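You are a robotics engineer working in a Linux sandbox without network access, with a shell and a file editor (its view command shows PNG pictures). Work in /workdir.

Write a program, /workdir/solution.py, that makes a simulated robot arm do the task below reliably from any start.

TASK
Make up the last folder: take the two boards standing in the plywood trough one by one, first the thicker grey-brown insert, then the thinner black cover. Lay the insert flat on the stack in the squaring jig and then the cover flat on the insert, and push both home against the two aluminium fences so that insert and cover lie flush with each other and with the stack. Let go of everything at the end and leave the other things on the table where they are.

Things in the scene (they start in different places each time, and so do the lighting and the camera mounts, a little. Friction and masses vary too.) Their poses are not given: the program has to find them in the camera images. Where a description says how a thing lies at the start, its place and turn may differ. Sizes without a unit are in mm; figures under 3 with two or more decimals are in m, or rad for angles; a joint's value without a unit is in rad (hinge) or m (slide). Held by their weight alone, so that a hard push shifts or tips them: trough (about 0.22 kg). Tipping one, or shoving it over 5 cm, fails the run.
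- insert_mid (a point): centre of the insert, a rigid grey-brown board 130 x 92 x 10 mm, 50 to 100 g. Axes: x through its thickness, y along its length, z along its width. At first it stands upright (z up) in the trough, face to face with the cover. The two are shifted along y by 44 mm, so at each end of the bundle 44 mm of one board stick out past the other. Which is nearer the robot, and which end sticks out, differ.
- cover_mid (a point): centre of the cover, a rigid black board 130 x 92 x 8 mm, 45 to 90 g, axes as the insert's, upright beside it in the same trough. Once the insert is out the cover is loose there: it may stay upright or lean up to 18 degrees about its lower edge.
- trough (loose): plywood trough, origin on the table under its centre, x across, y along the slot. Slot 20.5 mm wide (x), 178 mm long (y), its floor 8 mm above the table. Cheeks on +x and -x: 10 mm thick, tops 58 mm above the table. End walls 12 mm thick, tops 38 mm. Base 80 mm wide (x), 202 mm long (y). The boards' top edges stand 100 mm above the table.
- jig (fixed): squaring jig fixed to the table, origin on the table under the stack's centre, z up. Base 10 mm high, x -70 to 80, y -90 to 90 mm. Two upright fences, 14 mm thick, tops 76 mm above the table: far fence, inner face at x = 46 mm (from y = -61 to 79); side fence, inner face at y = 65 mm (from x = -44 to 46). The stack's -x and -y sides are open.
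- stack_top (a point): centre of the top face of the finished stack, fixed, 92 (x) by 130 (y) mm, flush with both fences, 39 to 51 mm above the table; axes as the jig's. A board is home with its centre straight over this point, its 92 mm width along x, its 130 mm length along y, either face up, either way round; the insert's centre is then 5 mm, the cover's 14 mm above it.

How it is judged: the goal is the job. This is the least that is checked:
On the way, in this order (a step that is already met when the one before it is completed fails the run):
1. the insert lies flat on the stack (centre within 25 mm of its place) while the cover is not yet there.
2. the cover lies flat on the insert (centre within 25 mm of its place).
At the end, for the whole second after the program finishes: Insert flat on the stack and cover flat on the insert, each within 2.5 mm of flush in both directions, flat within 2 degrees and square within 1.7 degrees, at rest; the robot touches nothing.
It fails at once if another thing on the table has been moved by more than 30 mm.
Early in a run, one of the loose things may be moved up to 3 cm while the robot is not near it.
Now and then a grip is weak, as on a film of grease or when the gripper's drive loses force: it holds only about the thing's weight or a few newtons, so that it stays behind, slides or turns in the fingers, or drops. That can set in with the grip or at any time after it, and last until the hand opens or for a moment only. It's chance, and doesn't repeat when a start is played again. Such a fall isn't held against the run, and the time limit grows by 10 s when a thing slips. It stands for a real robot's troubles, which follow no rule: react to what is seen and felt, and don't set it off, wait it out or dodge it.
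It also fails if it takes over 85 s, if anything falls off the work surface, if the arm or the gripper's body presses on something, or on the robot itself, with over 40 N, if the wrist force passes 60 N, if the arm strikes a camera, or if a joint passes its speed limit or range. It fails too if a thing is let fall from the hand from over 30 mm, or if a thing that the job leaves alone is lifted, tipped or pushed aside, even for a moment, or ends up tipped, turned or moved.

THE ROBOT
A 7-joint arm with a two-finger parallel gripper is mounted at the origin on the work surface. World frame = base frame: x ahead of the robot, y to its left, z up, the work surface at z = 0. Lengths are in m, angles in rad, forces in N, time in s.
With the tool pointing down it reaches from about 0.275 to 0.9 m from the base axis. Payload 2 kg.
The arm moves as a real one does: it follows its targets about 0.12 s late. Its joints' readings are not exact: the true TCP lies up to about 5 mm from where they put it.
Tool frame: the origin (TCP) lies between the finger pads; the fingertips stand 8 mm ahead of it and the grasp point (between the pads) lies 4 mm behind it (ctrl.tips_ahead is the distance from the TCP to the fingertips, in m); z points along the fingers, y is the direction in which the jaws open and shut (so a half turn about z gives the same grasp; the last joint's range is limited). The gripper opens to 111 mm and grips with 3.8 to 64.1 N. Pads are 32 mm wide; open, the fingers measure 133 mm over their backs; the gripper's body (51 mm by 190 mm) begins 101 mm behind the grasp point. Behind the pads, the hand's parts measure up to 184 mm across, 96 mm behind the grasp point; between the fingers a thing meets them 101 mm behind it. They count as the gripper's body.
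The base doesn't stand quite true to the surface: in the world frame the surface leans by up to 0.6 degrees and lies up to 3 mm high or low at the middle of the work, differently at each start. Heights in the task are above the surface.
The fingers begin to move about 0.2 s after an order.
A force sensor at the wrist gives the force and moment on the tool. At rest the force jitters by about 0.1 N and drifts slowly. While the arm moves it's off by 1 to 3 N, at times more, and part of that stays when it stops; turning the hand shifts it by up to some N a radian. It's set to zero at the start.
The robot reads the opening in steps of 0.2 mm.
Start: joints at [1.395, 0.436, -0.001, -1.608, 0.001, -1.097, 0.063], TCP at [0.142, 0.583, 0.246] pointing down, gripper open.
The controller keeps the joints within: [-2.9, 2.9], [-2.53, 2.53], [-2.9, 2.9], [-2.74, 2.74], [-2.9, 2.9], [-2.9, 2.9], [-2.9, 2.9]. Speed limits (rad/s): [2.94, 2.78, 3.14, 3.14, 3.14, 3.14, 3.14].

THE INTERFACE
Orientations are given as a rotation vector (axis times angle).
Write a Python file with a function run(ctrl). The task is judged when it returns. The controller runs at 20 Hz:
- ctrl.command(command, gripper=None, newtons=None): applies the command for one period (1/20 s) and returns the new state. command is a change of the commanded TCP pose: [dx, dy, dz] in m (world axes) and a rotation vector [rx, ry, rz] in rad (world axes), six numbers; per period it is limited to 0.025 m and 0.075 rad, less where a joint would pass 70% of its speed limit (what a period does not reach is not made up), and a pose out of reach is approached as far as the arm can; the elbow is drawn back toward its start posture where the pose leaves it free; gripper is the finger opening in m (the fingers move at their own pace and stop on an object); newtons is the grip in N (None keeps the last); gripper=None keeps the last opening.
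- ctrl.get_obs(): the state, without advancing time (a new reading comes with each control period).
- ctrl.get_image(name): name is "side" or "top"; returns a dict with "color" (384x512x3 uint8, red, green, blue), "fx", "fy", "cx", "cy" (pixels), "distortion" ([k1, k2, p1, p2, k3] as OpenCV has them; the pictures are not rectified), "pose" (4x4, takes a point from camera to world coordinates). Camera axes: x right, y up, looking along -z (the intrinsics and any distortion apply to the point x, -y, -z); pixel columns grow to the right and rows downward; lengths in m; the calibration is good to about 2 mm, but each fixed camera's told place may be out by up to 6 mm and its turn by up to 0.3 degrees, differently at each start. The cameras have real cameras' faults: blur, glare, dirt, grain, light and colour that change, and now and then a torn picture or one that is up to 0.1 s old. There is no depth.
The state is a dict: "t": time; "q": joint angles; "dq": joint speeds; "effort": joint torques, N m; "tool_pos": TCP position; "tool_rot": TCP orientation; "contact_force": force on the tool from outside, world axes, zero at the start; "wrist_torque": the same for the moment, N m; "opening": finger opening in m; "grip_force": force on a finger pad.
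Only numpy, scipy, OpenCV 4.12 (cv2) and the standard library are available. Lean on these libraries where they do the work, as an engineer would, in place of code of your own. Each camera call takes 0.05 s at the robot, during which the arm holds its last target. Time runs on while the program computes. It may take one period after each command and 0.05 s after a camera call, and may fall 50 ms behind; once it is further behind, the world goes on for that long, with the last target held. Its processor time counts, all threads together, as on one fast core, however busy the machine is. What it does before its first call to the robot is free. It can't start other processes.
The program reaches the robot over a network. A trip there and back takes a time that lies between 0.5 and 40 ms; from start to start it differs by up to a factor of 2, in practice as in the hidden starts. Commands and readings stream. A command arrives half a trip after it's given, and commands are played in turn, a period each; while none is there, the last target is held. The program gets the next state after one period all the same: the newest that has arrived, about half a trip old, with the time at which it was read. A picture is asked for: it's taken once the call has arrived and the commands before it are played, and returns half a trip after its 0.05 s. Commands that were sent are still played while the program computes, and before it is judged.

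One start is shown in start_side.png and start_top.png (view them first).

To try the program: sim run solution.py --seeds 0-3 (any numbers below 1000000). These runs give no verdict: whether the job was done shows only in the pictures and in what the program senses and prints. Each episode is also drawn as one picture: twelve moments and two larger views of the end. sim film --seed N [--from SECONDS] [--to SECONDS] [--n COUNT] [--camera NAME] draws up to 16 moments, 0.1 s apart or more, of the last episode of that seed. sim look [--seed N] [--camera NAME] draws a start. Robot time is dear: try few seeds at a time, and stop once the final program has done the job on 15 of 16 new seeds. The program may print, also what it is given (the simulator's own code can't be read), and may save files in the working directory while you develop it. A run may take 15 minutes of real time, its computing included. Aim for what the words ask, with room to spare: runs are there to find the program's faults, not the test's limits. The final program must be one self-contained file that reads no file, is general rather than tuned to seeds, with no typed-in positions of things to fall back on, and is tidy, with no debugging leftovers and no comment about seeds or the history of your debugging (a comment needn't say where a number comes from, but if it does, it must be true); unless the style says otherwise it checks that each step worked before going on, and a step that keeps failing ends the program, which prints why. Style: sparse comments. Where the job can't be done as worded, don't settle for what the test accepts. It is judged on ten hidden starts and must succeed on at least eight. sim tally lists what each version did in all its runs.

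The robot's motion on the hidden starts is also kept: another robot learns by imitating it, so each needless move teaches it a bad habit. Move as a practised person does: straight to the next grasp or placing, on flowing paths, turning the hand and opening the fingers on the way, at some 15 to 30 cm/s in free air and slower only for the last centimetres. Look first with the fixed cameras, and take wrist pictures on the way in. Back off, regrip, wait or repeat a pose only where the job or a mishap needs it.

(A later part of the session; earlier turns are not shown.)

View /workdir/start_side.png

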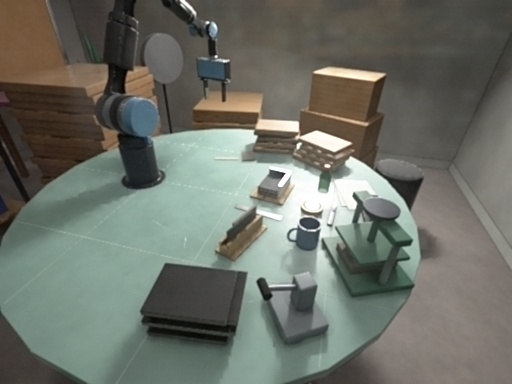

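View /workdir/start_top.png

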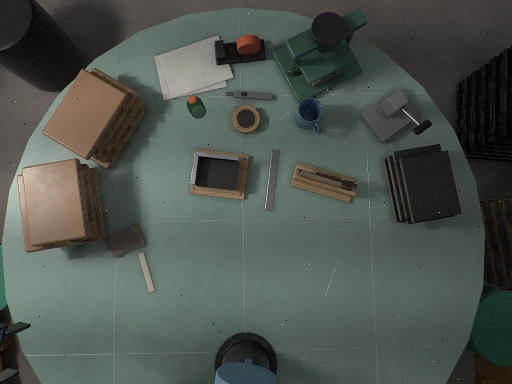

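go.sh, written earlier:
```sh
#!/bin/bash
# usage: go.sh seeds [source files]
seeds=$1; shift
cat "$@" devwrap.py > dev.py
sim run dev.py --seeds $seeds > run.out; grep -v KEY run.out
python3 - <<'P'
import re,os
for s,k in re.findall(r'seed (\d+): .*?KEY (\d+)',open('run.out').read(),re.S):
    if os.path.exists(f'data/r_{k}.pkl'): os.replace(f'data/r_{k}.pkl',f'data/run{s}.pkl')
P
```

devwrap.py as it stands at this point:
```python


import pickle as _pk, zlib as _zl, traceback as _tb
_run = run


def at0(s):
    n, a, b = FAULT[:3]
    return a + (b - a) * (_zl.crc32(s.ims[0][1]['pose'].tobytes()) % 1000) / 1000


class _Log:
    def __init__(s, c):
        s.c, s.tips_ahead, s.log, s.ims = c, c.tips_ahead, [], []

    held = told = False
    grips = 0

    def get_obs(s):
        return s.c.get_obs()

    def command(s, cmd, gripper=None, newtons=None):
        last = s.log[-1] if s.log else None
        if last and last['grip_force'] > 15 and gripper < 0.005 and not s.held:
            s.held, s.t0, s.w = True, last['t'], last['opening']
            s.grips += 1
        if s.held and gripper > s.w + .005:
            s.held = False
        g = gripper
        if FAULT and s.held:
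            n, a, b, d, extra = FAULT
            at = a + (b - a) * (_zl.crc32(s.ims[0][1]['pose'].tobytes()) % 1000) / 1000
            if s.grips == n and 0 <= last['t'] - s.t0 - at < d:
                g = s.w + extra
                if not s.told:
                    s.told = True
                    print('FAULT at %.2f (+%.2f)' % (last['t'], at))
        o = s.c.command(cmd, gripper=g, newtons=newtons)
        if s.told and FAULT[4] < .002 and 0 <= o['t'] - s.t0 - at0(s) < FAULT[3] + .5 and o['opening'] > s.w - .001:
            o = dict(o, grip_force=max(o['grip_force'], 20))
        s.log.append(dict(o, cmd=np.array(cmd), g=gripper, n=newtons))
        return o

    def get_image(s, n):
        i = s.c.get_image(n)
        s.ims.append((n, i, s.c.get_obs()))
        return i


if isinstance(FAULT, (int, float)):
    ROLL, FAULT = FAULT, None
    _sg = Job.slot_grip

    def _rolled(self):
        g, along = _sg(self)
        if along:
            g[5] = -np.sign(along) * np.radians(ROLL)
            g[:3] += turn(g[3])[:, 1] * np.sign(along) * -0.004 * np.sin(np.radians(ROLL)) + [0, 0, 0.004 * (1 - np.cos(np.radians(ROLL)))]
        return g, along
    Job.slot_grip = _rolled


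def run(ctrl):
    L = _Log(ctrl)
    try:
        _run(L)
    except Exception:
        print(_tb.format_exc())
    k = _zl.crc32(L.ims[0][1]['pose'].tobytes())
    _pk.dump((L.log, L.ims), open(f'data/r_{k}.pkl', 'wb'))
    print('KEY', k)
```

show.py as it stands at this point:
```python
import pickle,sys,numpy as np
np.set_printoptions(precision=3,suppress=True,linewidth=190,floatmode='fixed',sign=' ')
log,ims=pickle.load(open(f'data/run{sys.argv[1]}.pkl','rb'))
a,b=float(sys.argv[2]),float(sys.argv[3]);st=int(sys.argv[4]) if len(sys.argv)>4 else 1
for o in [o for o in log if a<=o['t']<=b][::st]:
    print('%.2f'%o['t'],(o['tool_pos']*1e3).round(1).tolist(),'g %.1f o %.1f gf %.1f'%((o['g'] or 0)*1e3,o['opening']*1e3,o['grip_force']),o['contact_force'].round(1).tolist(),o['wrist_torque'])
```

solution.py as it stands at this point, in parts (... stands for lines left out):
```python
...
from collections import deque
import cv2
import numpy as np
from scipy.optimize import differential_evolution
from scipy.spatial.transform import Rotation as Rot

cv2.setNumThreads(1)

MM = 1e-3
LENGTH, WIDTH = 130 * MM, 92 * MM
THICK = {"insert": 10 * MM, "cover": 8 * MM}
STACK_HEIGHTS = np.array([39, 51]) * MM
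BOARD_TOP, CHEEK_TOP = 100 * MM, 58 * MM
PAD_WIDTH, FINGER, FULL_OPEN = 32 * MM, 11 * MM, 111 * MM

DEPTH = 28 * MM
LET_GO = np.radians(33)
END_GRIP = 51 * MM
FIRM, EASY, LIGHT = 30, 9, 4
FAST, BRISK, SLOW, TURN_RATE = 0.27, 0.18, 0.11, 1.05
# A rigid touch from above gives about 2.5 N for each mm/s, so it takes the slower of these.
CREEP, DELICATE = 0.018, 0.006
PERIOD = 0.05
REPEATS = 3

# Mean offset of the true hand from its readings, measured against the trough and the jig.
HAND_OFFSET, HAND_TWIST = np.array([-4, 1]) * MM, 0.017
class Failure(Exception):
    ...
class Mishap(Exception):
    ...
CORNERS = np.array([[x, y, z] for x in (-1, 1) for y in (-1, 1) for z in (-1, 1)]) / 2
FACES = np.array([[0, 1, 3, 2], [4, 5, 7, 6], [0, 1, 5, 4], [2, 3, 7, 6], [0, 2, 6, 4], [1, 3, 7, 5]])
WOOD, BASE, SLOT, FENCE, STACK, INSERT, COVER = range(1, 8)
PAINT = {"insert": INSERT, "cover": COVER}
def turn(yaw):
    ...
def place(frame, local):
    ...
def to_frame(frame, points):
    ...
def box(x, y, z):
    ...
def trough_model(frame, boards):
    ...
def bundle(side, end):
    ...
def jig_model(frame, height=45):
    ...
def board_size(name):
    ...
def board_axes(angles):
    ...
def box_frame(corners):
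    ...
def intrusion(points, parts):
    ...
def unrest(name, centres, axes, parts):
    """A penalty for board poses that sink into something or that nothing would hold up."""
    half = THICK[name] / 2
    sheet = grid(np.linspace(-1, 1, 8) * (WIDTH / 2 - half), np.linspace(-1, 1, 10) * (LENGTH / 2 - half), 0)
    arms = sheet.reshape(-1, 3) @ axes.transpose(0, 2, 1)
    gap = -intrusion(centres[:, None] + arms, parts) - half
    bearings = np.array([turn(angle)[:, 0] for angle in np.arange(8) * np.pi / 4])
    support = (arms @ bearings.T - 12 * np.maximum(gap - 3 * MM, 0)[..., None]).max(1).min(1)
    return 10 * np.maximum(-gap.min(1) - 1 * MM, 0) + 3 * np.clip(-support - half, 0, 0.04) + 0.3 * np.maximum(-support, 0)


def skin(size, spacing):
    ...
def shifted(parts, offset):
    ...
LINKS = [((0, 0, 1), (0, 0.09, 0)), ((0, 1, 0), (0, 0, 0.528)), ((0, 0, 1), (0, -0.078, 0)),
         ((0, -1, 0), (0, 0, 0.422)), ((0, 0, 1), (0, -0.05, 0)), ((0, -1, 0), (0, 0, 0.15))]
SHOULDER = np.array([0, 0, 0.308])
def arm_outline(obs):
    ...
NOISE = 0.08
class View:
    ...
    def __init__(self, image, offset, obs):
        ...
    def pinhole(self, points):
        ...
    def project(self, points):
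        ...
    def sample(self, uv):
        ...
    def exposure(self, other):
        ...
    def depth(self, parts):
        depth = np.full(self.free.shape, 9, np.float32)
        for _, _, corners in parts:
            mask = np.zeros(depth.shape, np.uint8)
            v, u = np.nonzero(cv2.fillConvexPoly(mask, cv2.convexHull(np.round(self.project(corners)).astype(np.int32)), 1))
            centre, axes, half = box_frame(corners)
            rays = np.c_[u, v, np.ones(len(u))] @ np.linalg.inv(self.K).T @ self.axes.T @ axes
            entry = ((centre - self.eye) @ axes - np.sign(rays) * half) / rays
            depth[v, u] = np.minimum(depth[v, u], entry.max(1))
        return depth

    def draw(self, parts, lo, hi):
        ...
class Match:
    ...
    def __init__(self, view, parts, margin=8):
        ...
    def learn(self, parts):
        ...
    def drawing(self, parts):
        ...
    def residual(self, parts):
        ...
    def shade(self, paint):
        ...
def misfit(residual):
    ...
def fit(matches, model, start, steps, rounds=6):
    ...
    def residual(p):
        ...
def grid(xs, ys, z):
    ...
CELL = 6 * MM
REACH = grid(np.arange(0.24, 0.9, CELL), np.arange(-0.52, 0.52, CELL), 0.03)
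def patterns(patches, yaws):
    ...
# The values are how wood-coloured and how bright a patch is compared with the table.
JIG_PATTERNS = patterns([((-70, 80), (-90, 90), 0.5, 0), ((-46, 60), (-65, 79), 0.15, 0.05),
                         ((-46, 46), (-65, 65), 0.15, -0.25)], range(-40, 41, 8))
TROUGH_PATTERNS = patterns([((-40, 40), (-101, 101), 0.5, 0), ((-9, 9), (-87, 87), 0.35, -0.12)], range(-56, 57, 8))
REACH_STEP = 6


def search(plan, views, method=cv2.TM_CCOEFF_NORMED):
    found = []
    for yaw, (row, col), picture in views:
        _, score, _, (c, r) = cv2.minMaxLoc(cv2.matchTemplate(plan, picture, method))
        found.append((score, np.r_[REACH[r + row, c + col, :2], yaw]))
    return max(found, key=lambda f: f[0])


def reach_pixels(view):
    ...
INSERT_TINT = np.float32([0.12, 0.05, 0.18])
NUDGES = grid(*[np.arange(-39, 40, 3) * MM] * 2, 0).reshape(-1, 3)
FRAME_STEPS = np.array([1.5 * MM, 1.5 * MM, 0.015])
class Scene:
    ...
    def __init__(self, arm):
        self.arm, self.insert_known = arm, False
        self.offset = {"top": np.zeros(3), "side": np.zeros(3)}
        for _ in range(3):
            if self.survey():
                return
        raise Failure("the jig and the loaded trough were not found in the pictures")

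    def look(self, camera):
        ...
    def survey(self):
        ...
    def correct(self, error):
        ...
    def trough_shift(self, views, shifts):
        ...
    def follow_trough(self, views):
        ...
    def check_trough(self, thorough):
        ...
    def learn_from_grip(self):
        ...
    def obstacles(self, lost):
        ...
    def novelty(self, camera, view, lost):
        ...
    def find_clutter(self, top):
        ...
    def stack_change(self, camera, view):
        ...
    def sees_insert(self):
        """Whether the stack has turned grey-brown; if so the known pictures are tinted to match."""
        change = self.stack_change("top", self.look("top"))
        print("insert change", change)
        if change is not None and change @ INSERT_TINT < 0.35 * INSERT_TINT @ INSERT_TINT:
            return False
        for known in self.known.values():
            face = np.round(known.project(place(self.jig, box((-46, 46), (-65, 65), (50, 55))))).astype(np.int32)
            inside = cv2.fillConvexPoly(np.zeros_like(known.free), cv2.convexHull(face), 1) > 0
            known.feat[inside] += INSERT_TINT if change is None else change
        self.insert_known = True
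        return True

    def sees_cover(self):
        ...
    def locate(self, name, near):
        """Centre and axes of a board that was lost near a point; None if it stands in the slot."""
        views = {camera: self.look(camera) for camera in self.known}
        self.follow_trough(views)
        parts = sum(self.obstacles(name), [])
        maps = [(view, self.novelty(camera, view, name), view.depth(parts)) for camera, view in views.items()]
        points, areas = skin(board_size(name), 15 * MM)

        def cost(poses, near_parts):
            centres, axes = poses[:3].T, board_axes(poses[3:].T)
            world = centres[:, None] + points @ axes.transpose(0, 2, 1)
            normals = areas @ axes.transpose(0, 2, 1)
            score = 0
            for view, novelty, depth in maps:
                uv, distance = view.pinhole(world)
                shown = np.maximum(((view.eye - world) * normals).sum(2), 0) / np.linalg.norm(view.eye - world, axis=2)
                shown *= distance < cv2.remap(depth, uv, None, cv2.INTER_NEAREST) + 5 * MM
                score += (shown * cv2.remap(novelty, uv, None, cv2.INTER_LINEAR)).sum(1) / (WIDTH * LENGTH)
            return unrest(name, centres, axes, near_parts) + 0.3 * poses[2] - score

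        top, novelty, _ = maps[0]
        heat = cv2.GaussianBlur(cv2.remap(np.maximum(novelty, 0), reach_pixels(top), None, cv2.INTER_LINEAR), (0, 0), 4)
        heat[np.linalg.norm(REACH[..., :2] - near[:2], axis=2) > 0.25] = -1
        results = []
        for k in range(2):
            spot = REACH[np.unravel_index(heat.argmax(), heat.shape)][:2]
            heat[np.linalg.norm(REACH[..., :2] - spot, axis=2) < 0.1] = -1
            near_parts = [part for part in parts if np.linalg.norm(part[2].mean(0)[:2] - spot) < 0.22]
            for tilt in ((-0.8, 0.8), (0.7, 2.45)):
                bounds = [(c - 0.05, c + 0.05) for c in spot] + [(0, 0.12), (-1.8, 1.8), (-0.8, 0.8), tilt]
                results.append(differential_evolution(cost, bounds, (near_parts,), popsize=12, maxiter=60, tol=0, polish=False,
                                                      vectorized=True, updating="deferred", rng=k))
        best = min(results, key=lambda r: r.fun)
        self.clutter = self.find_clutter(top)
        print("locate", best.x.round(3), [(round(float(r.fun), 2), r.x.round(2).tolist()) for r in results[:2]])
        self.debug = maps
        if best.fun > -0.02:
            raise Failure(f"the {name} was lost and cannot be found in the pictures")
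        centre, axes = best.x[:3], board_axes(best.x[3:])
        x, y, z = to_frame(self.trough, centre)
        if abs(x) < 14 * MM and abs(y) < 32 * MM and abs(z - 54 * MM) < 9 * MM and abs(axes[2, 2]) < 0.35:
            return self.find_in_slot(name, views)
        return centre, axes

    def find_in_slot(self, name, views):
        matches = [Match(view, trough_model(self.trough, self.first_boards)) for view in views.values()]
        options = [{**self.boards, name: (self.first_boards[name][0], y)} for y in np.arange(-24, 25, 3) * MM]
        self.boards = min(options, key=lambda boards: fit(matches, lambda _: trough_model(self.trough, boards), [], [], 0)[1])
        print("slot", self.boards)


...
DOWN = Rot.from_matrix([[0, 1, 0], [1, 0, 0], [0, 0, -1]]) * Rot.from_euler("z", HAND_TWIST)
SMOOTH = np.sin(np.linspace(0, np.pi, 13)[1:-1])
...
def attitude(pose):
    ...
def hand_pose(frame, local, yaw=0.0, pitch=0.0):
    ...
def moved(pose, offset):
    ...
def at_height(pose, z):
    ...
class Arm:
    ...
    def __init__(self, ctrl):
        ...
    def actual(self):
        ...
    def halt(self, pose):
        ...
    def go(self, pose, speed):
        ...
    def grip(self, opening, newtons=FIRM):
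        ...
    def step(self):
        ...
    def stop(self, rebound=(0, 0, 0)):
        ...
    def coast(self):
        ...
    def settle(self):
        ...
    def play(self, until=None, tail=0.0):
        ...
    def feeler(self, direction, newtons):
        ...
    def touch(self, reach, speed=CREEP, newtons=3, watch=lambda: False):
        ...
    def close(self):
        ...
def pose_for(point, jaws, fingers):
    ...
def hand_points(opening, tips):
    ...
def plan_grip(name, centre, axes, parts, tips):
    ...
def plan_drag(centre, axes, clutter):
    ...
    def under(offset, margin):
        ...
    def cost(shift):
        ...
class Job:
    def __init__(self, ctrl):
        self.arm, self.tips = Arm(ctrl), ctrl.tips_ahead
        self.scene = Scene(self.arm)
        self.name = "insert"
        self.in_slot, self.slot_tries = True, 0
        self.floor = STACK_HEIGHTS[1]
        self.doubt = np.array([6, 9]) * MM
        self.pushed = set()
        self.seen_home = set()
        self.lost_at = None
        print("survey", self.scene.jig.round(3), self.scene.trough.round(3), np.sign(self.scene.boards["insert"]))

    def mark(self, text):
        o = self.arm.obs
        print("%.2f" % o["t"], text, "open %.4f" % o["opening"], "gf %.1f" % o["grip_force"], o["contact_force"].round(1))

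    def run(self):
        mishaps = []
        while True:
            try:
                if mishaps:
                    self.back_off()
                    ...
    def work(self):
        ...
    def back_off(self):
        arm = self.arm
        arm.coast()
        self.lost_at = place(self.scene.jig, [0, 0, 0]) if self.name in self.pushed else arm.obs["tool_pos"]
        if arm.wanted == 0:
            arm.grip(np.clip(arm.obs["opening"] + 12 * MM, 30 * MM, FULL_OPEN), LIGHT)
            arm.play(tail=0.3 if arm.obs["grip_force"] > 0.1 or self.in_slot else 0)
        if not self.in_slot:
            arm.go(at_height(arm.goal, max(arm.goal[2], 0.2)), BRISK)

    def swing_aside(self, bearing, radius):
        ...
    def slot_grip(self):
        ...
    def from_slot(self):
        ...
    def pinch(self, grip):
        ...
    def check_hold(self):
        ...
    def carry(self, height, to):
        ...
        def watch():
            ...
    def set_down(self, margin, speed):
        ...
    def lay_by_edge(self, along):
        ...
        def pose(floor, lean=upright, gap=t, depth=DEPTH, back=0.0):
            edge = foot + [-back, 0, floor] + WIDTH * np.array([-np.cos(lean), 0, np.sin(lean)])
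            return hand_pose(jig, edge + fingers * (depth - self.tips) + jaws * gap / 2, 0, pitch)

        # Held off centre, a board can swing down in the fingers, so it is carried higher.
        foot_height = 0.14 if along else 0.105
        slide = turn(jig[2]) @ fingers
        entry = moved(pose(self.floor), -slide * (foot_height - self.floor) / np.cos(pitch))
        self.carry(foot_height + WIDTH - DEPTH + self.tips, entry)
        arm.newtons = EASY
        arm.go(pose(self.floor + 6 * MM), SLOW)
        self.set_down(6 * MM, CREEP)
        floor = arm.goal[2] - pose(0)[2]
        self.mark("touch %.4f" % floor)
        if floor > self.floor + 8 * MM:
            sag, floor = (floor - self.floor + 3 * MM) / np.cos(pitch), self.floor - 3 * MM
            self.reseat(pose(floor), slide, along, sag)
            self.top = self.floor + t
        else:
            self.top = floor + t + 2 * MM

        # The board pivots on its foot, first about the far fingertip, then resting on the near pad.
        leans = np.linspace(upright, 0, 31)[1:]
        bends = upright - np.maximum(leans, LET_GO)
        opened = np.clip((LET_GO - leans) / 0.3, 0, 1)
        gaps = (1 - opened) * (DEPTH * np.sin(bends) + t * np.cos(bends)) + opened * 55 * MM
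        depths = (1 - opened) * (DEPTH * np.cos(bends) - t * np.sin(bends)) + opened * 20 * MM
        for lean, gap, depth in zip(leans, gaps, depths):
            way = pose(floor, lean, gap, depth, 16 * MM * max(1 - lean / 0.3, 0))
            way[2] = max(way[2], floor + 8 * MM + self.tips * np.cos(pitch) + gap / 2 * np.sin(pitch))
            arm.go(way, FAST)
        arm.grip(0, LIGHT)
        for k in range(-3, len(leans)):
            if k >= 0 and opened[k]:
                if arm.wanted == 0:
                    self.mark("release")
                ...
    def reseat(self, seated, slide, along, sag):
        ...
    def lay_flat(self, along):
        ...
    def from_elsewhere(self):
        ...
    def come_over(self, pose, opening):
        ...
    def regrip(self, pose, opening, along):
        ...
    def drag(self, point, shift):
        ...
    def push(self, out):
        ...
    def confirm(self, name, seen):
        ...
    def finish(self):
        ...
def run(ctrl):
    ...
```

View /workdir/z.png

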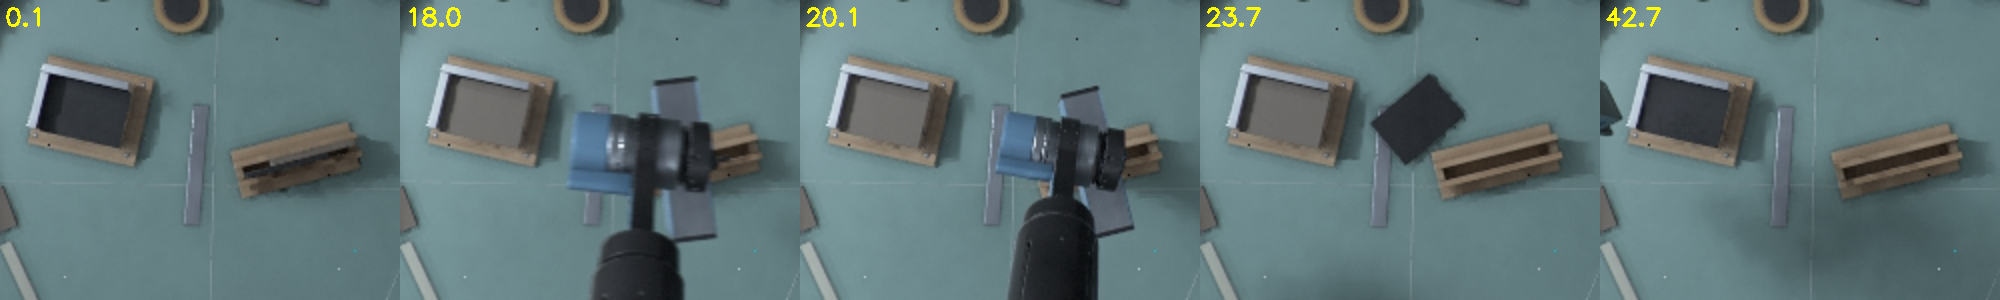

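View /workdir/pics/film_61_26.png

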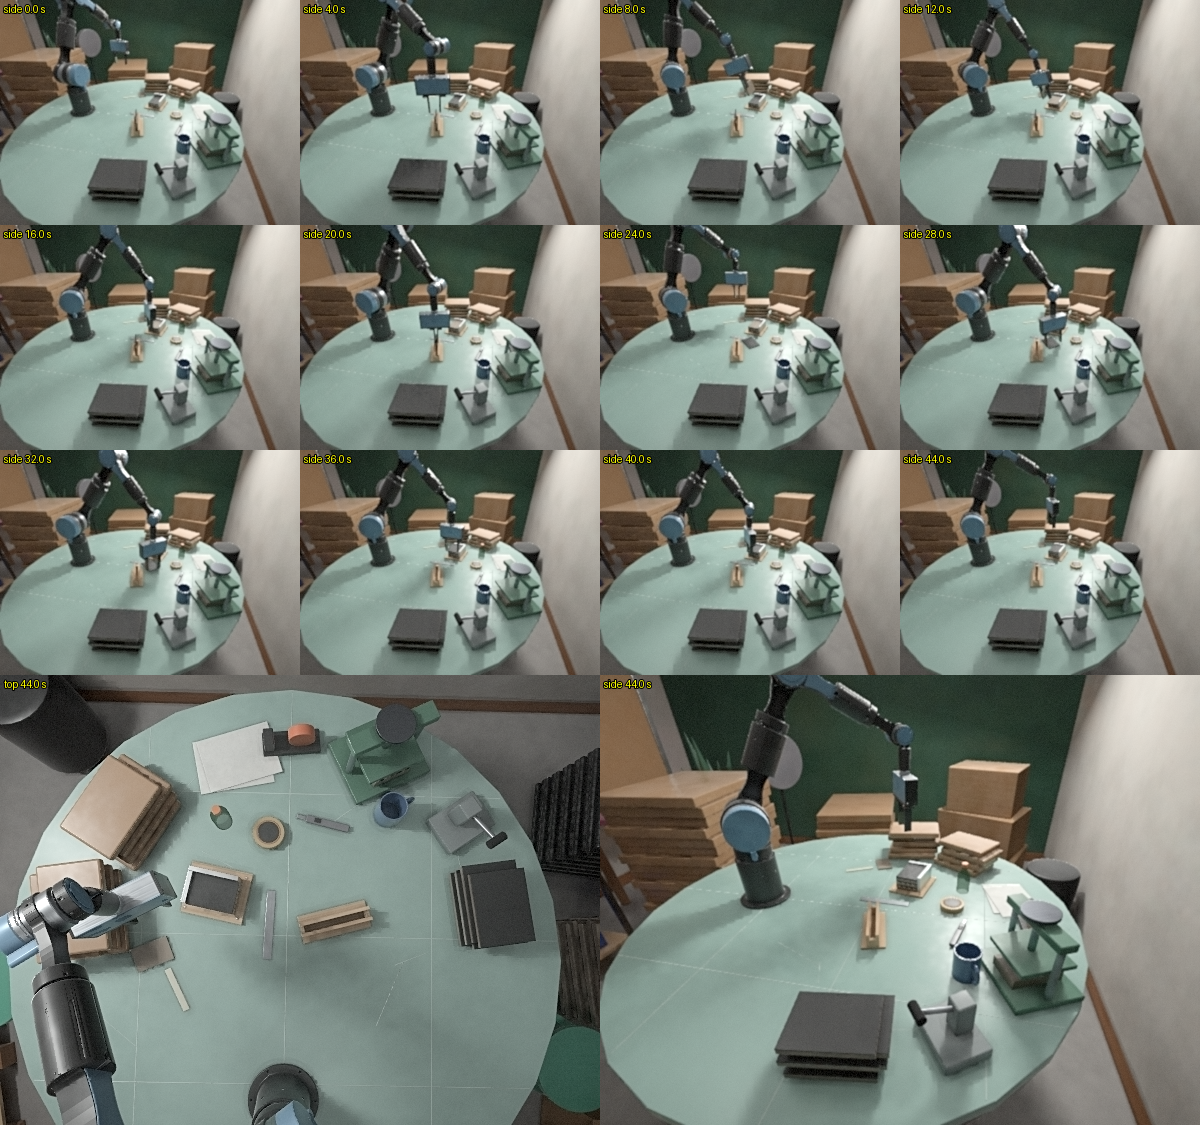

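```bash
cd /workdir && cp solution.py sol_pre_tidy.py && python3 - <<'E'
import re
s=open('solution.py').read()
def rep(a,b,n=1):
    global s
    assert s.count(a)==n,(a,s.count(a))
    s=s.replace(a,b)
rep('''                if arm.wanted == 0:
                    self.mark("release")
''','')
rep('''    def mark(self, text):
        o = self.arm.obs
        print("%.2f" % o["t"], text, "open %.4f" % o["opening"], "gf %.1f" % o["grip_force"], o["contact_force"].round(1))

''','')
s=re.sub(r'(?m)^ *self\.mark\(.*\n','',s)
s=re.sub(r'(?m)^ *print\("(survey|shift|grip shift|refit|locate|slot|insert change|cover change)".*\n','',s)
rep('        self.debug = maps\n','')
rep('BOARD_TOP, CHEEK_TOP = 100 * MM, 58 * MM','BOARD_TOP = 100 * MM')
rep('def search(plan, views, method=cv2.TM_CCOEFF_NORMED):','def search(plan, views):')
rep('cv2.matchTemplate(plan, picture, method)','cv2.matchTemplate(plan, picture, cv2.TM_CCOEFF_NORMED)')
rep('''DEPTH = 28 * MM
LET_GO = np.radians(33)
END_GRIP = 51 * MM
FIRM, EASY, LIGHT = 30, 9, 4
FAST, BRISK, SLOW, TURN_RATE = 0.27, 0.18, 0.11, 1.05
''','''DEPTH = 28 * MM  # of the fingertips below a board's top edge
END_GRIP = 51 * MM  # from the insert's centre, clear of the cover
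LET_GO = np.radians(33)  # lean at which the jaws start to open
FIRM, EASY, LIGHT = 30, 9, 4  # N
FAST, BRISK, SLOW = 0.27, 0.18, 0.11  # m/s
TURN_RATE = 1.05
''')
rep('''        self.offset = {"top": np.zeros(3), "side": np.zeros(3)}
''','''        self.offset = {"top": np.zeros(3), "side": np.zeros(3)}
        self.clutter = np.zeros((0, 3))
''')
rep('''        self.floor = STACK_HEIGHTS[1]
        self.doubt = np.array([6, 9]) * MM
        self.pushed = set()
        self.seen_home = set()
''','''        # Upper bounds on the height of the stack without and with the board in hand.
        self.floor = self.top = STACK_HEIGHTS[1]
        self.doubt = np.array([6, 9]) * MM
        self.pushed, self.seen_home = set(), set()
''')
rep('''    return 10 * np.maximum(-gap.min(1) - 1 * MM, 0) + 3 * np.clip(-support - half, 0, 0.04) + 0.3 * np.maximum(-support, 0)
''','''    sunk = np.maximum(-gap.min(1) - 1 * MM, 0)
    return 10 * sunk + 3 * np.clip(-support - half, 0, 0.04) + 0.3 * np.maximum(-support, 0)
''')
open('solution.py','w').write(s)
E
awk 'length>120{print FILENAME":"FNR": "length": "$0}' solution.py; grep -n "print\|mark" solution.py; python3 -m pyflakes solution.py 2>&1 | head
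```

```text
solution.py:203: 122:         return [cv2.remap(a, uv, None, cv2.INTER_LINEAR, borderMode=cv2.BORDER_REPLICATE) for a in (self.feat, self.free)]
solution.py:212: 124:             v, u = np.nonzero(cv2.fillConvexPoly(mask, cv2.convexHull(np.round(self.project(corners)).astype(np.int32)), 1))
solution.py:413: 123:             now, free = view.sample(view.project(points) + (view.project(centre + shifts) - view.project(centre))[:, None])
solution.py:519: 127:                 results.append(differential_evolution(cost, bounds, (near_parts,), popsize=12, maxiter=60, tol=0, polish=False,
solution.py:534: 126:         self.boards = min(options, key=lambda boards: fit(matches, lambda _: trough_model(self.trough, boards), [], [], 0)[1])
732:                print(mishaps[-1])
1024:        print("Insert and cover are home.")
1031:        print("Stopped:", reason)
```

```bash
cd /workdir && python3 - <<'E'
s=open('solution.py').read()
def rep(a,b,n=1):
    global s
    assert s.count(a)==n,(a,s.count(a))
    s=s.replace(a,b)
rep('''        return [cv2.remap(a, uv, None, cv2.INTER_LINEAR, borderMode=cv2.BORDER_REPLICATE) for a in (self.feat, self.free)]
''','''        return [cv2.remap(layer, uv, None, cv2.INTER_LINEAR, borderMode=cv2.BORDER_REPLICATE)
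                for layer in (self.feat, self.free)]

    def silhouette(self, corners):
        hull = cv2.convexHull(np.round(self.project(corners)).astype(np.int32))
        return cv2.fillConvexPoly(np.zeros(self.free.shape, np.uint8), hull, 1) > 0
''')
rep('''            mask = np.zeros(depth.shape, np.uint8)
            v, u = np.nonzero(cv2.fillConvexPoly(mask, cv2.convexHull(np.round(self.project(corners)).astype(np.int32)), 1))
''','''            v, u = np.nonzero(self.silhouette(corners))
''')
rep('''        for known in self.known.values():
            face = np.round(known.project(place(self.jig, box((-46, 46), (-65, 65), (50, 55))))).astype(np.int32)
            inside = cv2.fillConvexPoly(np.zeros_like(known.free), cv2.convexHull(face), 1) > 0
            known.feat[inside] += INSERT_TINT if change is None else change
''','''        face = place(self.jig, box((-46, 46), (-65, 65), (50, 55)))
        for known in self.known.values():
            known.feat[known.silhouette(face)] += INSERT_TINT if change is None else change
''')
rep('''            now, free = view.sample(view.project(points) + (view.project(centre + shifts) - view.project(centre))[:, None])
''','''            flow = view.project(centre + shifts) - view.project(centre)
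            now, free = view.sample(view.project(points) + flow[:, None])
''')
rep('''                results.append(differential_evolution(cost, bounds, (near_parts,), popsize=12, maxiter=60, tol=0, polish=False,
                                                      vectorized=True, updating="deferred", rng=k))
''','''                results.append(differential_evolution(cost, bounds, (near_parts,), popsize=12, maxiter=60, tol=0,
                                                      polish=False, vectorized=True, updating="deferred", rng=k))
''')
rep('''        options = [{**self.boards, name: (self.first_boards[name][0], y)} for y in np.arange(-24, 25, 3) * MM]
        self.boards = min(options, key=lambda boards: fit(matches, lambda _: trough_model(self.trough, boards), [], [], 0)[1])
''','''        options = [{**self.boards, name: (self.first_boards[name][0], y)} for y in np.arange(-24, 25, 3) * MM]
        costs = [fit(matches, lambda _: trough_model(self.trough, boards), [], [], 0)[1] for boards in options]
        self.boards = options[np.argmin(costs)]
''')
rep('''            return self.find_in_slot(name, views)
''','''            self.find_in_slot(name, views)
            return None
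''')
open('solution.py','w').write(s)

w=open('devwrap.py').read()
if 'SHOVE' not in w:
    w=w.replace('''if isinstance(FAULT, (int, float)):''','''SHOVE = None
if isinstance(FAULT, dict):
    SHOVE, FAULT = FAULT, None
    _init = Job.__init__

    def _shoved(self, ctrl):
        _init(self, ctrl)
        arm = self.arm
        start = arm.goal.copy()
        fr = self.scene.trough
        g = hand_pose(fr, [0, 0, 0.045 + self.tips])
        arm.go(at_height(g, 0.17), FAST); arm.play(tail=-0.8); arm.grip(0.09); arm.play(tail=0.2)
        arm.go(g, SLOW); arm.play(tail=0.5); arm.close()
        h = _zl.crc32(ctrl.ims[0][1]['pose'].tobytes()) % 1000 / 1000
        a = SHOVE.get('dir', 2 * np.pi * h)
        g2 = moved(g, turn(fr[2] + a)[:, 0] * 0.028); g2[3] += SHOVE.get('yaw', 0)
        arm.go(g2, 0.05); arm.play(tail=0.8); arm.grip(0.09); arm.play(tail=0.9)
        arm.go(at_height(g2, 0.2), BRISK); arm.go(start, FAST); arm.play(tail=0.9)
        print('SHOVED to', g2.round(3), 'from', fr.round(3), 't', arm.obs['t'])
    Job.__init__ = _shoved
    _ft = Scene.follow_trough

    def _follow(self, views):
        _ft(self, views)
        print('follow', self.trough.round(3))
    Scene.follow_trough = _follow

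if isinstance(FAULT, (int, float)):''')
    open('devwrap.py','w').write(w)
E
awk 'length>120{print FILENAME":"FNR": "length": "$0}' solution.py; python3 -c "import solution"; ./go.sh 31-32 "dict(yaw=0.12)"
```

```text
seed 31: ran (42.63 s, 0.4 s of it while the program computed)
  peaks (forces smoothed over 0.04 s; joint_speed as a share of its limit): {'wrist_N': 9.54, 'joint_speed': 0.52}
  printed:
    SHOVED to [ 0.653  0.051  0.053 -0.295  0.     0.   ] from [ 0.628  0.064 -0.415] t 12.2667
    follow [ 0.653  0.05  -0.298]
    follow [ 0.65   0.051 -0.286]
    Insert and cover are home.
seed 32: ran (67.49 s, 3.7 s of it while the program computed)
  peaks (forces smoothed over 0.04 s; joint_speed as a share of its limit): {'wrist_N': 16.13, 'joint_speed': 0.46}
  printed:
    SHOVED to [ 0.68   0.19   0.053 -0.074  0.     0.   ] from [ 0.678  0.162 -0.194] t 11.8583
    insert: the jaws closed to 18 mm
    follow [ 0.672  0.19  -0.269]
    insert: the grip is weak
    follow [ 0.677  0.187 -0.245]
    insert: the push did not end at the side of the stack
    follow [ 0.684  0.186 -0.263]
    insert: the jaws closed to 0 mm
    follow [ 0.684  0.186 -0.264]
    insert: the jaws closed to 0 mm
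    follow [ 0.684  0.186 -0.264]
    insert: the jaws closed to 0 mm
    follow [ 0.684  0.186 -0.264]
    insert: the jaws closed to 0 mm
    Stopped: it keeps going wrong (insert: the jaws closed to 0 mm)
seed 31 drawn, picture: /workdir/pics/film_67_31.png
seed 32 drawn, picture: /workdir/pics/film_67_32.png
2 run
```

View /workdir/pics/film_67_32.png

```bash
cd /workdir && cat > cmp3.py <<'E'
import pickle,sys,numpy as np,cv2
log,ims=pickle.load(open(f'data/run{sys.argv[1]}.pkl','rb'))
t=[]
for k,(n,i,o) in enumerate(ims):
    c=i['color'][100:300,120:340] if n=='top' else i['color'][100:300,200:420]
    c=cv2.resize(c,None,fx=1.5,fy=1.5)[...,::-1].copy()
    cv2.putText(c,'%d %.1f'%(k,o['t']),(5,25),0,0.8,(0,255,255),2);t.append(c)
while len(t)%6: t.append(t[0]*0)
cv2.imwrite('z2.png',np.vstack([np.hstack(t[i:i+6]) for i in range(0,len(t),6)]))
E
python3 cmp3.py 32; python3 show.py 32 14 36 5
```

View /workdir/z2.png

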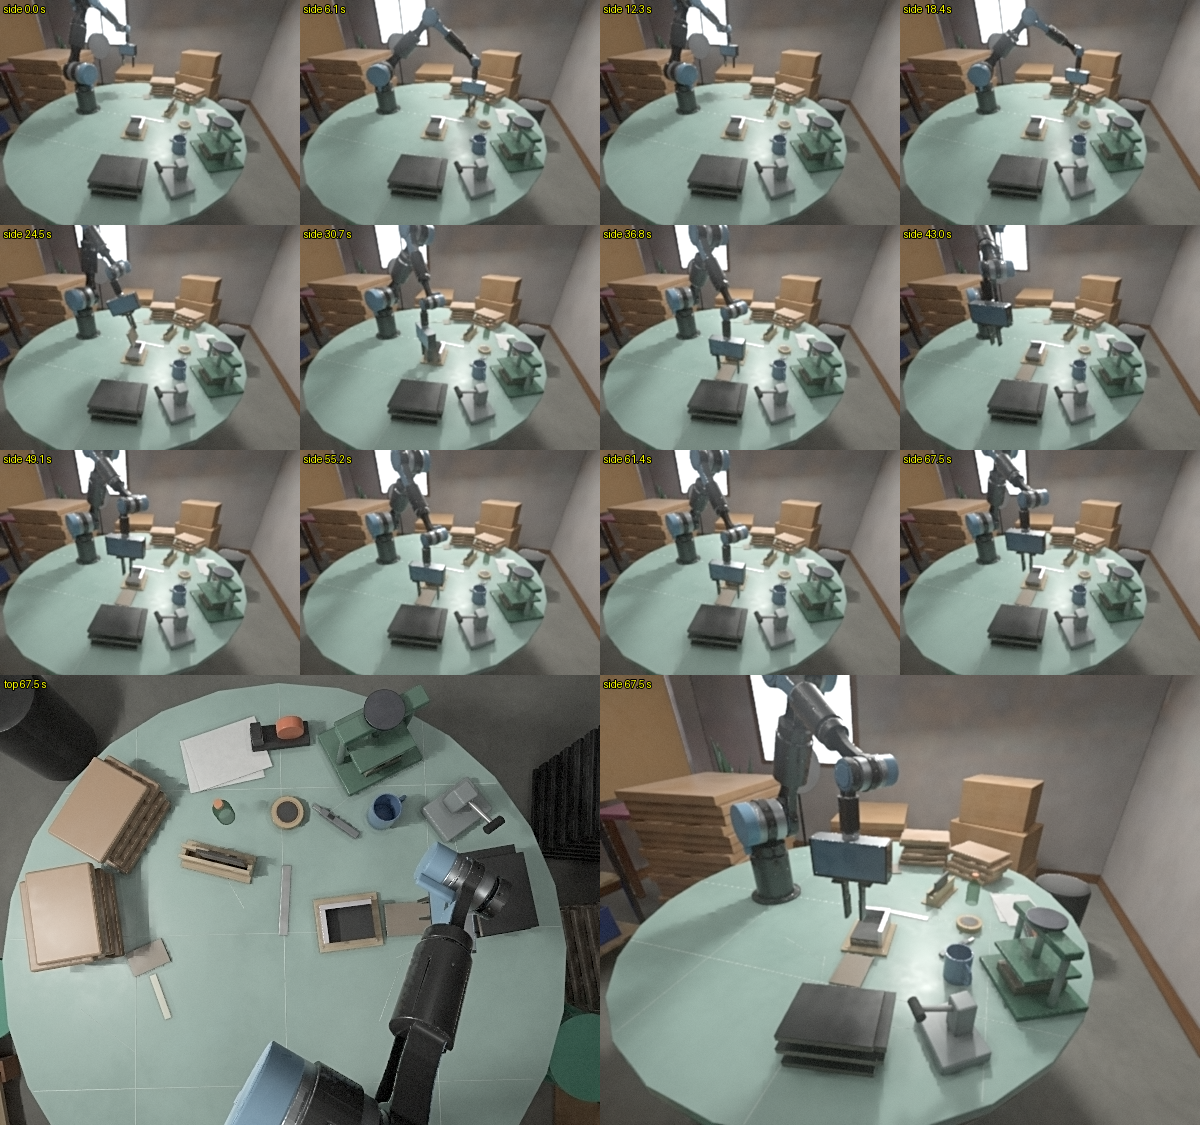

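```text
14.01 [543.7, 324.6, 210.5] g 54.0 o 56.1 gf 0.0 [1.0, 0.1, 0.6] [-0.002 -0.003  0.006]
14.26 [600.4, 288.1, 205.3] g 54.0 o 53.9 gf 0.0 [-0.1, -0.6, 0.4] [-0.001 -0.002 -0.006]
14.51 [655.2, 252.7, 198.5] g 54.0 o 53.9 gf 0.0 [0.8, -0.3, 0.6] [-0.035 -0.046  0.006]
14.84 [684.0, 234.8, 174.3] g 54.0 o 53.9 gf 0.0 [-0.2, -0.1, -0.0] [-0.012  0.040  0.002]
15.09 [687.1, 235.5, 151.2] g 54.0 o 53.9 gf 0.0 [-0.2, -0.3, -0.3] [-0.000 -0.001  0.001]
15.34 [687.7, 234.6, 126.7] g 54.0 o 53.9 gf 0.0 [0.2, 0.3, -0.1] [-0.014 -0.010 -0.006]
15.59 [687.5, 234.2, 99.8] g 54.0 o 53.9 gf 0.0 [0.1, -0.2, 0.2] [-0.005  0.003 -0.003]
15.84 [687.3, 234.1, 82.4] g 41.9 o 53.9 gf 0.0 [-0.2, -0.2, 0.1] [-0.009 -0.002 -0.003]
16.09 [687.7, 234.2, 80.1] g 11.9 o 42.0 gf 0.0 [0.1, -0.2, 0.4] [ 0.005 -0.004 -0.002]
16.34 [687.9, 234.1, 79.6] g 0.0 o 17.5 gf 30.3 [-1.1, 0.6, 2.5] [ 0.119  0.348 -0.197]
16.59 [687.8, 234.2, 79.5] g 30.0 o 19.9 gf 0.0 [-0.0, -0.2, 0.1] [ 0.002 -0.008  0.009]
16.84 [688.0, 234.5, 79.5] g 48.1 o 29.9 gf 0.0 [0.0, 0.1, 0.0] [ 0.004 -0.015 -0.004]
17.31 [688.0, 234.4, 79.8] g 54.0 o 53.9 gf 0.0 [0.1, -0.1, 0.1] [ 0.004 -0.003 -0.007]
17.56 [687.2, 235.1, 82.6] g 54.0 o 53.9 gf 0.0 [-0.6, -0.6, -0.5] [-0.033  0.001  0.006]
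17.81 [688.4, 246.5, 100.0] g 54.0 o 53.9 gf 0.0 [0.5, -0.2, -0.2] [-0.021 -0.001 -0.012]
18.06 [688.9, 262.0, 121.4] g 54.0 o 53.9 gf 0.0 [-0.1, -0.1, 1.1] [ 0.021 -0.008  0.001]
18.31 [689.3, 269.0, 121.7] g 54.0 o 53.9 gf 0.0 [-0.2, -0.3, 1.1] [ 0.009 -0.000  0.000]
18.56 [688.3, 268.8, 95.0] g 54.0 o 53.9 gf 0.0 [-0.1, -0.6, -0.8] [-0.015 -0.003 -0.012]
18.81 [688.2, 269.5, 80.9] g 35.9 o 53.9 gf 0.0 [-0.2, -0.7, 0.4] [ 0.001 -0.006 -0.009]
19.06 [688.9, 269.2, 80.0] g 5.9 o 36.2 gf 0.0 [0.1, -0.4, 0.1] [-0.000  0.000 -0.012]
19.31 [689.0, 269.1, 79.7] g 0.0 o 9.8 gf 29.8 [-0.6, -0.6, -0.2] [-0.002  0.074 -0.015]
19.63 [689.0, 269.2, 79.5] g 27.9 o 10.0 gf 4.0 [0.2, 0.0, 0.9] [ 0.043 -0.044  0.031]
19.88 [689.2, 269.2, 79.6] g 28.3 o 26.7 gf 0.0 [-0.3, -0.4, 0.2] [-0.003 -0.006 -0.008]
20.13 [689.1, 269.2, 79.7] g 54.0 o 29.7 gf 0.0 [-0.1, -0.2, 0.0] [-0.002 -0.007  0.003]
20.59 [689.1, 268.8, 79.7] g 54.0 o 53.9 gf 0.0 [-0.0, -0.3, 0.3] [ 0.003  0.003  0.001]
20.84 [691.8, 267.6, 80.9] g 41.9 o 53.9 gf 0.0 [-0.1, -0.3, -0.2] [-0.006 -0.011  0.004]
21.09 [692.7, 267.0, 80.3] g 11.9 o 42.0 gf 0.0 [-0.0, 0.1, 0.1] [-0.006 -0.001  0.000]
21.34 [692.5, 267.2, 80.1] g 0.0 o 12.3 gf 0.4 [-2.0, 0.7, 0.7] [ 0.102  0.291 -0.007]
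21.67 [692.4, 267.3, 80.1] g 0.0 o 9.8 gf 29.8 [-0.6, -0.3, -0.1] [-0.043  0.057 -0.012]
21.92 [691.5, 266.8, 88.9] g 0.0 o 9.8 gf 29.8 [-0.1, 0.0, -1.5] [ 0.047 -0.010 -0.005]
22.17 [692.9, 267.1, 127.8] g 0.0 o 9.8 gf 29.8 [0.2, 0.8, -0.3] [ 0.069  0.017 -0.003]
22.42 [693.1, 267.1, 172.4] g 0.0 o 9.8 gf 29.8 [-0.1, 0.3, -0.8] [ 0.057 -0.023  0.003]
22.67 [684.5, 254.3, 203.4] g 0.0 o 9.8 gf 29.8 [0.2, 0.6, -0.3] [ 0.141 -0.038 -0.005]
22.92 [657.6, 206.4, 211.9] g 0.0 o 9.8 gf 29.8 [-0.1, 1.5, 0.6] [ 0.077  0.042  0.006]
23.17 [624.6, 147.3, 212.2] g 0.0 o 9.8 gf 29.8 [0.1, 0.5, -0.8] [ 0.068  0.129  0.005]
23.42 [592.2, 88.3, 211.7] g 0.0 o 9.8 gf 29.8 [1.3, -0.7, 0.3] [ 0.057  0.206  0.009]
23.67 [559.5, 29.9, 211.2] g 0.0 o 9.8 gf 29.8 [-0.7, -0.8, -1.2] [ 0.055  0.286  0.005]
23.92 [526.9, -28.3, 210.7] g 0.0 o 9.8 gf 29.8 [-0.1, -0.6, -0.6] [ 0.043  0.354 -0.001]
24.17 [494.1, -87.7, 210.3] g 0.0 o 10.0 gf 9.0 [0.7, -0.8, -0.8] [ 0.003  0.449 -0.007]
24.42 [472.2, -134.2, 204.9] g 0.0 o 10.0 gf 9.0 [-0.6, 0.1, -0.7] [-0.086  0.534 -0.037]
24.67 [475.3, -144.7, 184.1] g 0.0 o 10.0 gf 9.0 [-0.2, 0.8, 0.2] [-0.039  0.505 -0.008]
24.92 [487.2, -140.0, 155.0] g 0.0 o 10.0 gf 9.0 [0.3, -0.1, -0.1] [ 0.006  0.485  0.009]
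25.17 [495.2, -139.6, 131.7] g 0.0 o 10.0 gf 9.1 [-3.5, 0.0, -0.2] [-0.126  1.297 -0.050]
25.42 [498.3, -139.9, 121.6] g 0.0 o 10.7 gf 9.3 [-4.5, -0.4, 0.3] [-0.170  1.684 -0.069]
25.67 [499.4, -140.0, 117.9] g 0.0 o 11.3 gf 9.3 [-5.0, -0.9, 0.1] [-0.214  1.735 -0.070]
25.92 [499.5, -140.0, 112.9] g 0.0 o 11.3 gf 9.4 [-5.0, -0.4, 1.1] [-0.158  1.719 -0.049]
26.17 [500.9, -140.0, 111.2] g 0.0 o 12.1 gf 4.1 [-2.1, -0.8, 1.3] [-0.055  0.867 -0.003]
26.42 [494.4, -140.3, 109.8] g 0.0 o 10.0 gf 4.0 [-0.7, -0.5, -0.6] [-0.054  0.621 -0.009]
26.67 [482.4, -142.2, 105.4] g 0.0 o 11.3 gf 4.2 [0.5, 1.0, 4.5] [ 0.156 -0.177  0.093]
26.92 [469.3, -143.7, 97.7] g 26.4 o 17.5 gf 5.1 [-0.8, 0.6, 6.0] [ 0.142 -0.189  0.087]
27.17 [461.3, -144.7, 87.8] g 46.7 o 26.9 gf 0.1 [-1.1, -0.1, 0.6] [-0.033  0.478  0.008]
27.42 [459.7, -143.9, 73.9] g 55.0 o 46.8 gf 0.2 [0.5, -0.3, 0.1] [-0.060  0.402 -0.007]
27.67 [452.3, -144.2, 68.1] g 55.0 o 54.9 gf 0.0 [0.3, -0.0, -0.0] [-0.048  0.403 -0.004]
27.92 [445.1, -146.3, 71.1] g 55.0 o 54.9 gf 0.0 [0.1, -0.6, -0.2] [-0.070  0.435 -0.013]
28.17 [442.8, -152.7, 82.3] g 60.9 o 54.9 gf 0.0 [0.1, 0.4, -0.3] [-0.030  0.418  0.008]
28.42 [444.6, -173.1, 89.1] g 78.0 o 61.5 gf 0.0 [-0.4, 0.8, 0.8] [ 0.041  0.325  0.012]
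28.67 [445.5, -201.3, 84.1] g 78.0 o 77.8 gf 0.0 [-0.4, 0.0, -0.5] [ 0.077  0.193  0.015]
28.92 [445.9, -233.1, 80.6] g 78.0 o 78.0 gf 0.0 [-0.5, 0.1, 0.1] [ 0.031  0.071  0.001]
29.17 [445.1, -256.6, 74.1] g 78.0 o 78.0 gf 0.0 [0.0, -1.2, 1.2] [-0.052  0.008 -0.015]
29.42 [445.5, -259.7, 54.5] g 78.0 o 78.0 gf 0.7 [0.1, -1.3, 1.9] [-0.251 -0.089 -0.029]
29.67 [446.1, -259.0, 38.4] g 78.0 o 78.0 gf 0.4 [-0.2, -1.2, 0.1] [-0.198 -0.006 -0.031]
29.92 [457.3, -258.4, 37.4] g 78.0 o 78.0 gf 3.4 [-2.9, -2.5, 0.1] [-0.581  1.046  0.189]
30.17 [457.2, -258.7, 36.6] g 78.0 o 78.0 gf 1.4 [-0.6, -2.1, 1.8] [-0.415  0.148  0.004]
30.42 [456.1, -253.2, 37.2] g 78.0 o 78.0 gf 0.6 [0.3, -1.5, -0.2] [-0.367 -0.057 -0.053]
30.67 [456.6, -252.5, 38.8] g 78.0 o 78.0 gf 0.3 [-0.1, 0.5, 0.0] [-0.019  0.076 -0.007]
30.92 [455.2, -255.5, 52.8] g 78.0 o 78.0 gf 0.8 [-1.4, -1.8, -1.4] [-0.250  0.293  0.083]
31.17 [457.3, -255.7, 95.2] g 78.0 o 78.0 gf 0.1 [-0.5, 0.2, -0.5] [-0.028  0.039  0.006]
31.42 [457.5, -255.5, 140.9] g 78.0 o 78.0 gf 0.0 [-0.8, -0.0, -0.7] [-0.013  0.015 -0.002]
31.67 [455.1, -260.0, 183.4] g 78.0 o 78.0 gf 0.0 [1.2, 0.6, 0.8] [ 0.052 -0.026  0.005]
31.92 [434.9, -293.8, 205.1] g 78.0 o 78.0 gf 0.0 [0.7, -0.5, 0.0] [ 0.033 -0.020  0.004]
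32.17 [401.0, -349.7, 213.7] g 78.0 o 78.0 gf 0.0 [0.7, -0.1, -0.1] [-0.016  0.004 -0.006]
32.42 [371.5, -398.0, 219.6] g 78.0 o 78.0 gf 0.0 [-0.6, -0.5, 0.5] [-0.079  0.050  0.012]
32.67 [362.7, -413.2, 220.5] g 78.0 o 78.0 gf 0.0 [-0.7, -0.5, 0.2] [-0.040  0.032  0.002]
34.18 [363.1, -413.1, 220.0] g 84.0 o 78.0 gf 0.0 [0.1, -0.0, 0.1] [-0.003 -0.004  0.003]
34.43 [366.8, -411.8, 218.5] g 111.0 o 84.4 gf 0.0 [0.4, 0.0, 0.2] [-0.034  0.054 -0.009]
34.68 [395.0, -399.4, 207.4] g 111.0 o 109.6 gf 0.0 [-0.5, -0.5, 0.3] [-0.025  0.058 -0.018]
34.93 [442.5, -377.9, 187.2] g 111.0 o 111.0 gf 0.0 [0.6, -0.1, 0.8] [ 0.000 -0.004  0.006]
35.18 [487.3, -358.3, 165.0] g 111.0 o 111.0 gf 0.0 [1.2, -0.5, 0.0] [ 0.020 -0.053  0.003]
35.43 [507.8, -350.4, 129.5] g 111.0 o 111.0 gf 0.0 [0.6, 0.2, 1.0] [-0.013 -0.007 -0.005]
35.68 [508.5, -348.9, 84.7] g 111.0 o 111.0 gf 0.0 [0.2, 0.5, -0.1] [-0.007  0.003 -0.011]
35.93 [508.0, -349.4, 50.8] g 111.0 o 111.0 gf 0.0 [0.5, 0.1, -0.0] [-0.007  0.004 -0.001]
```

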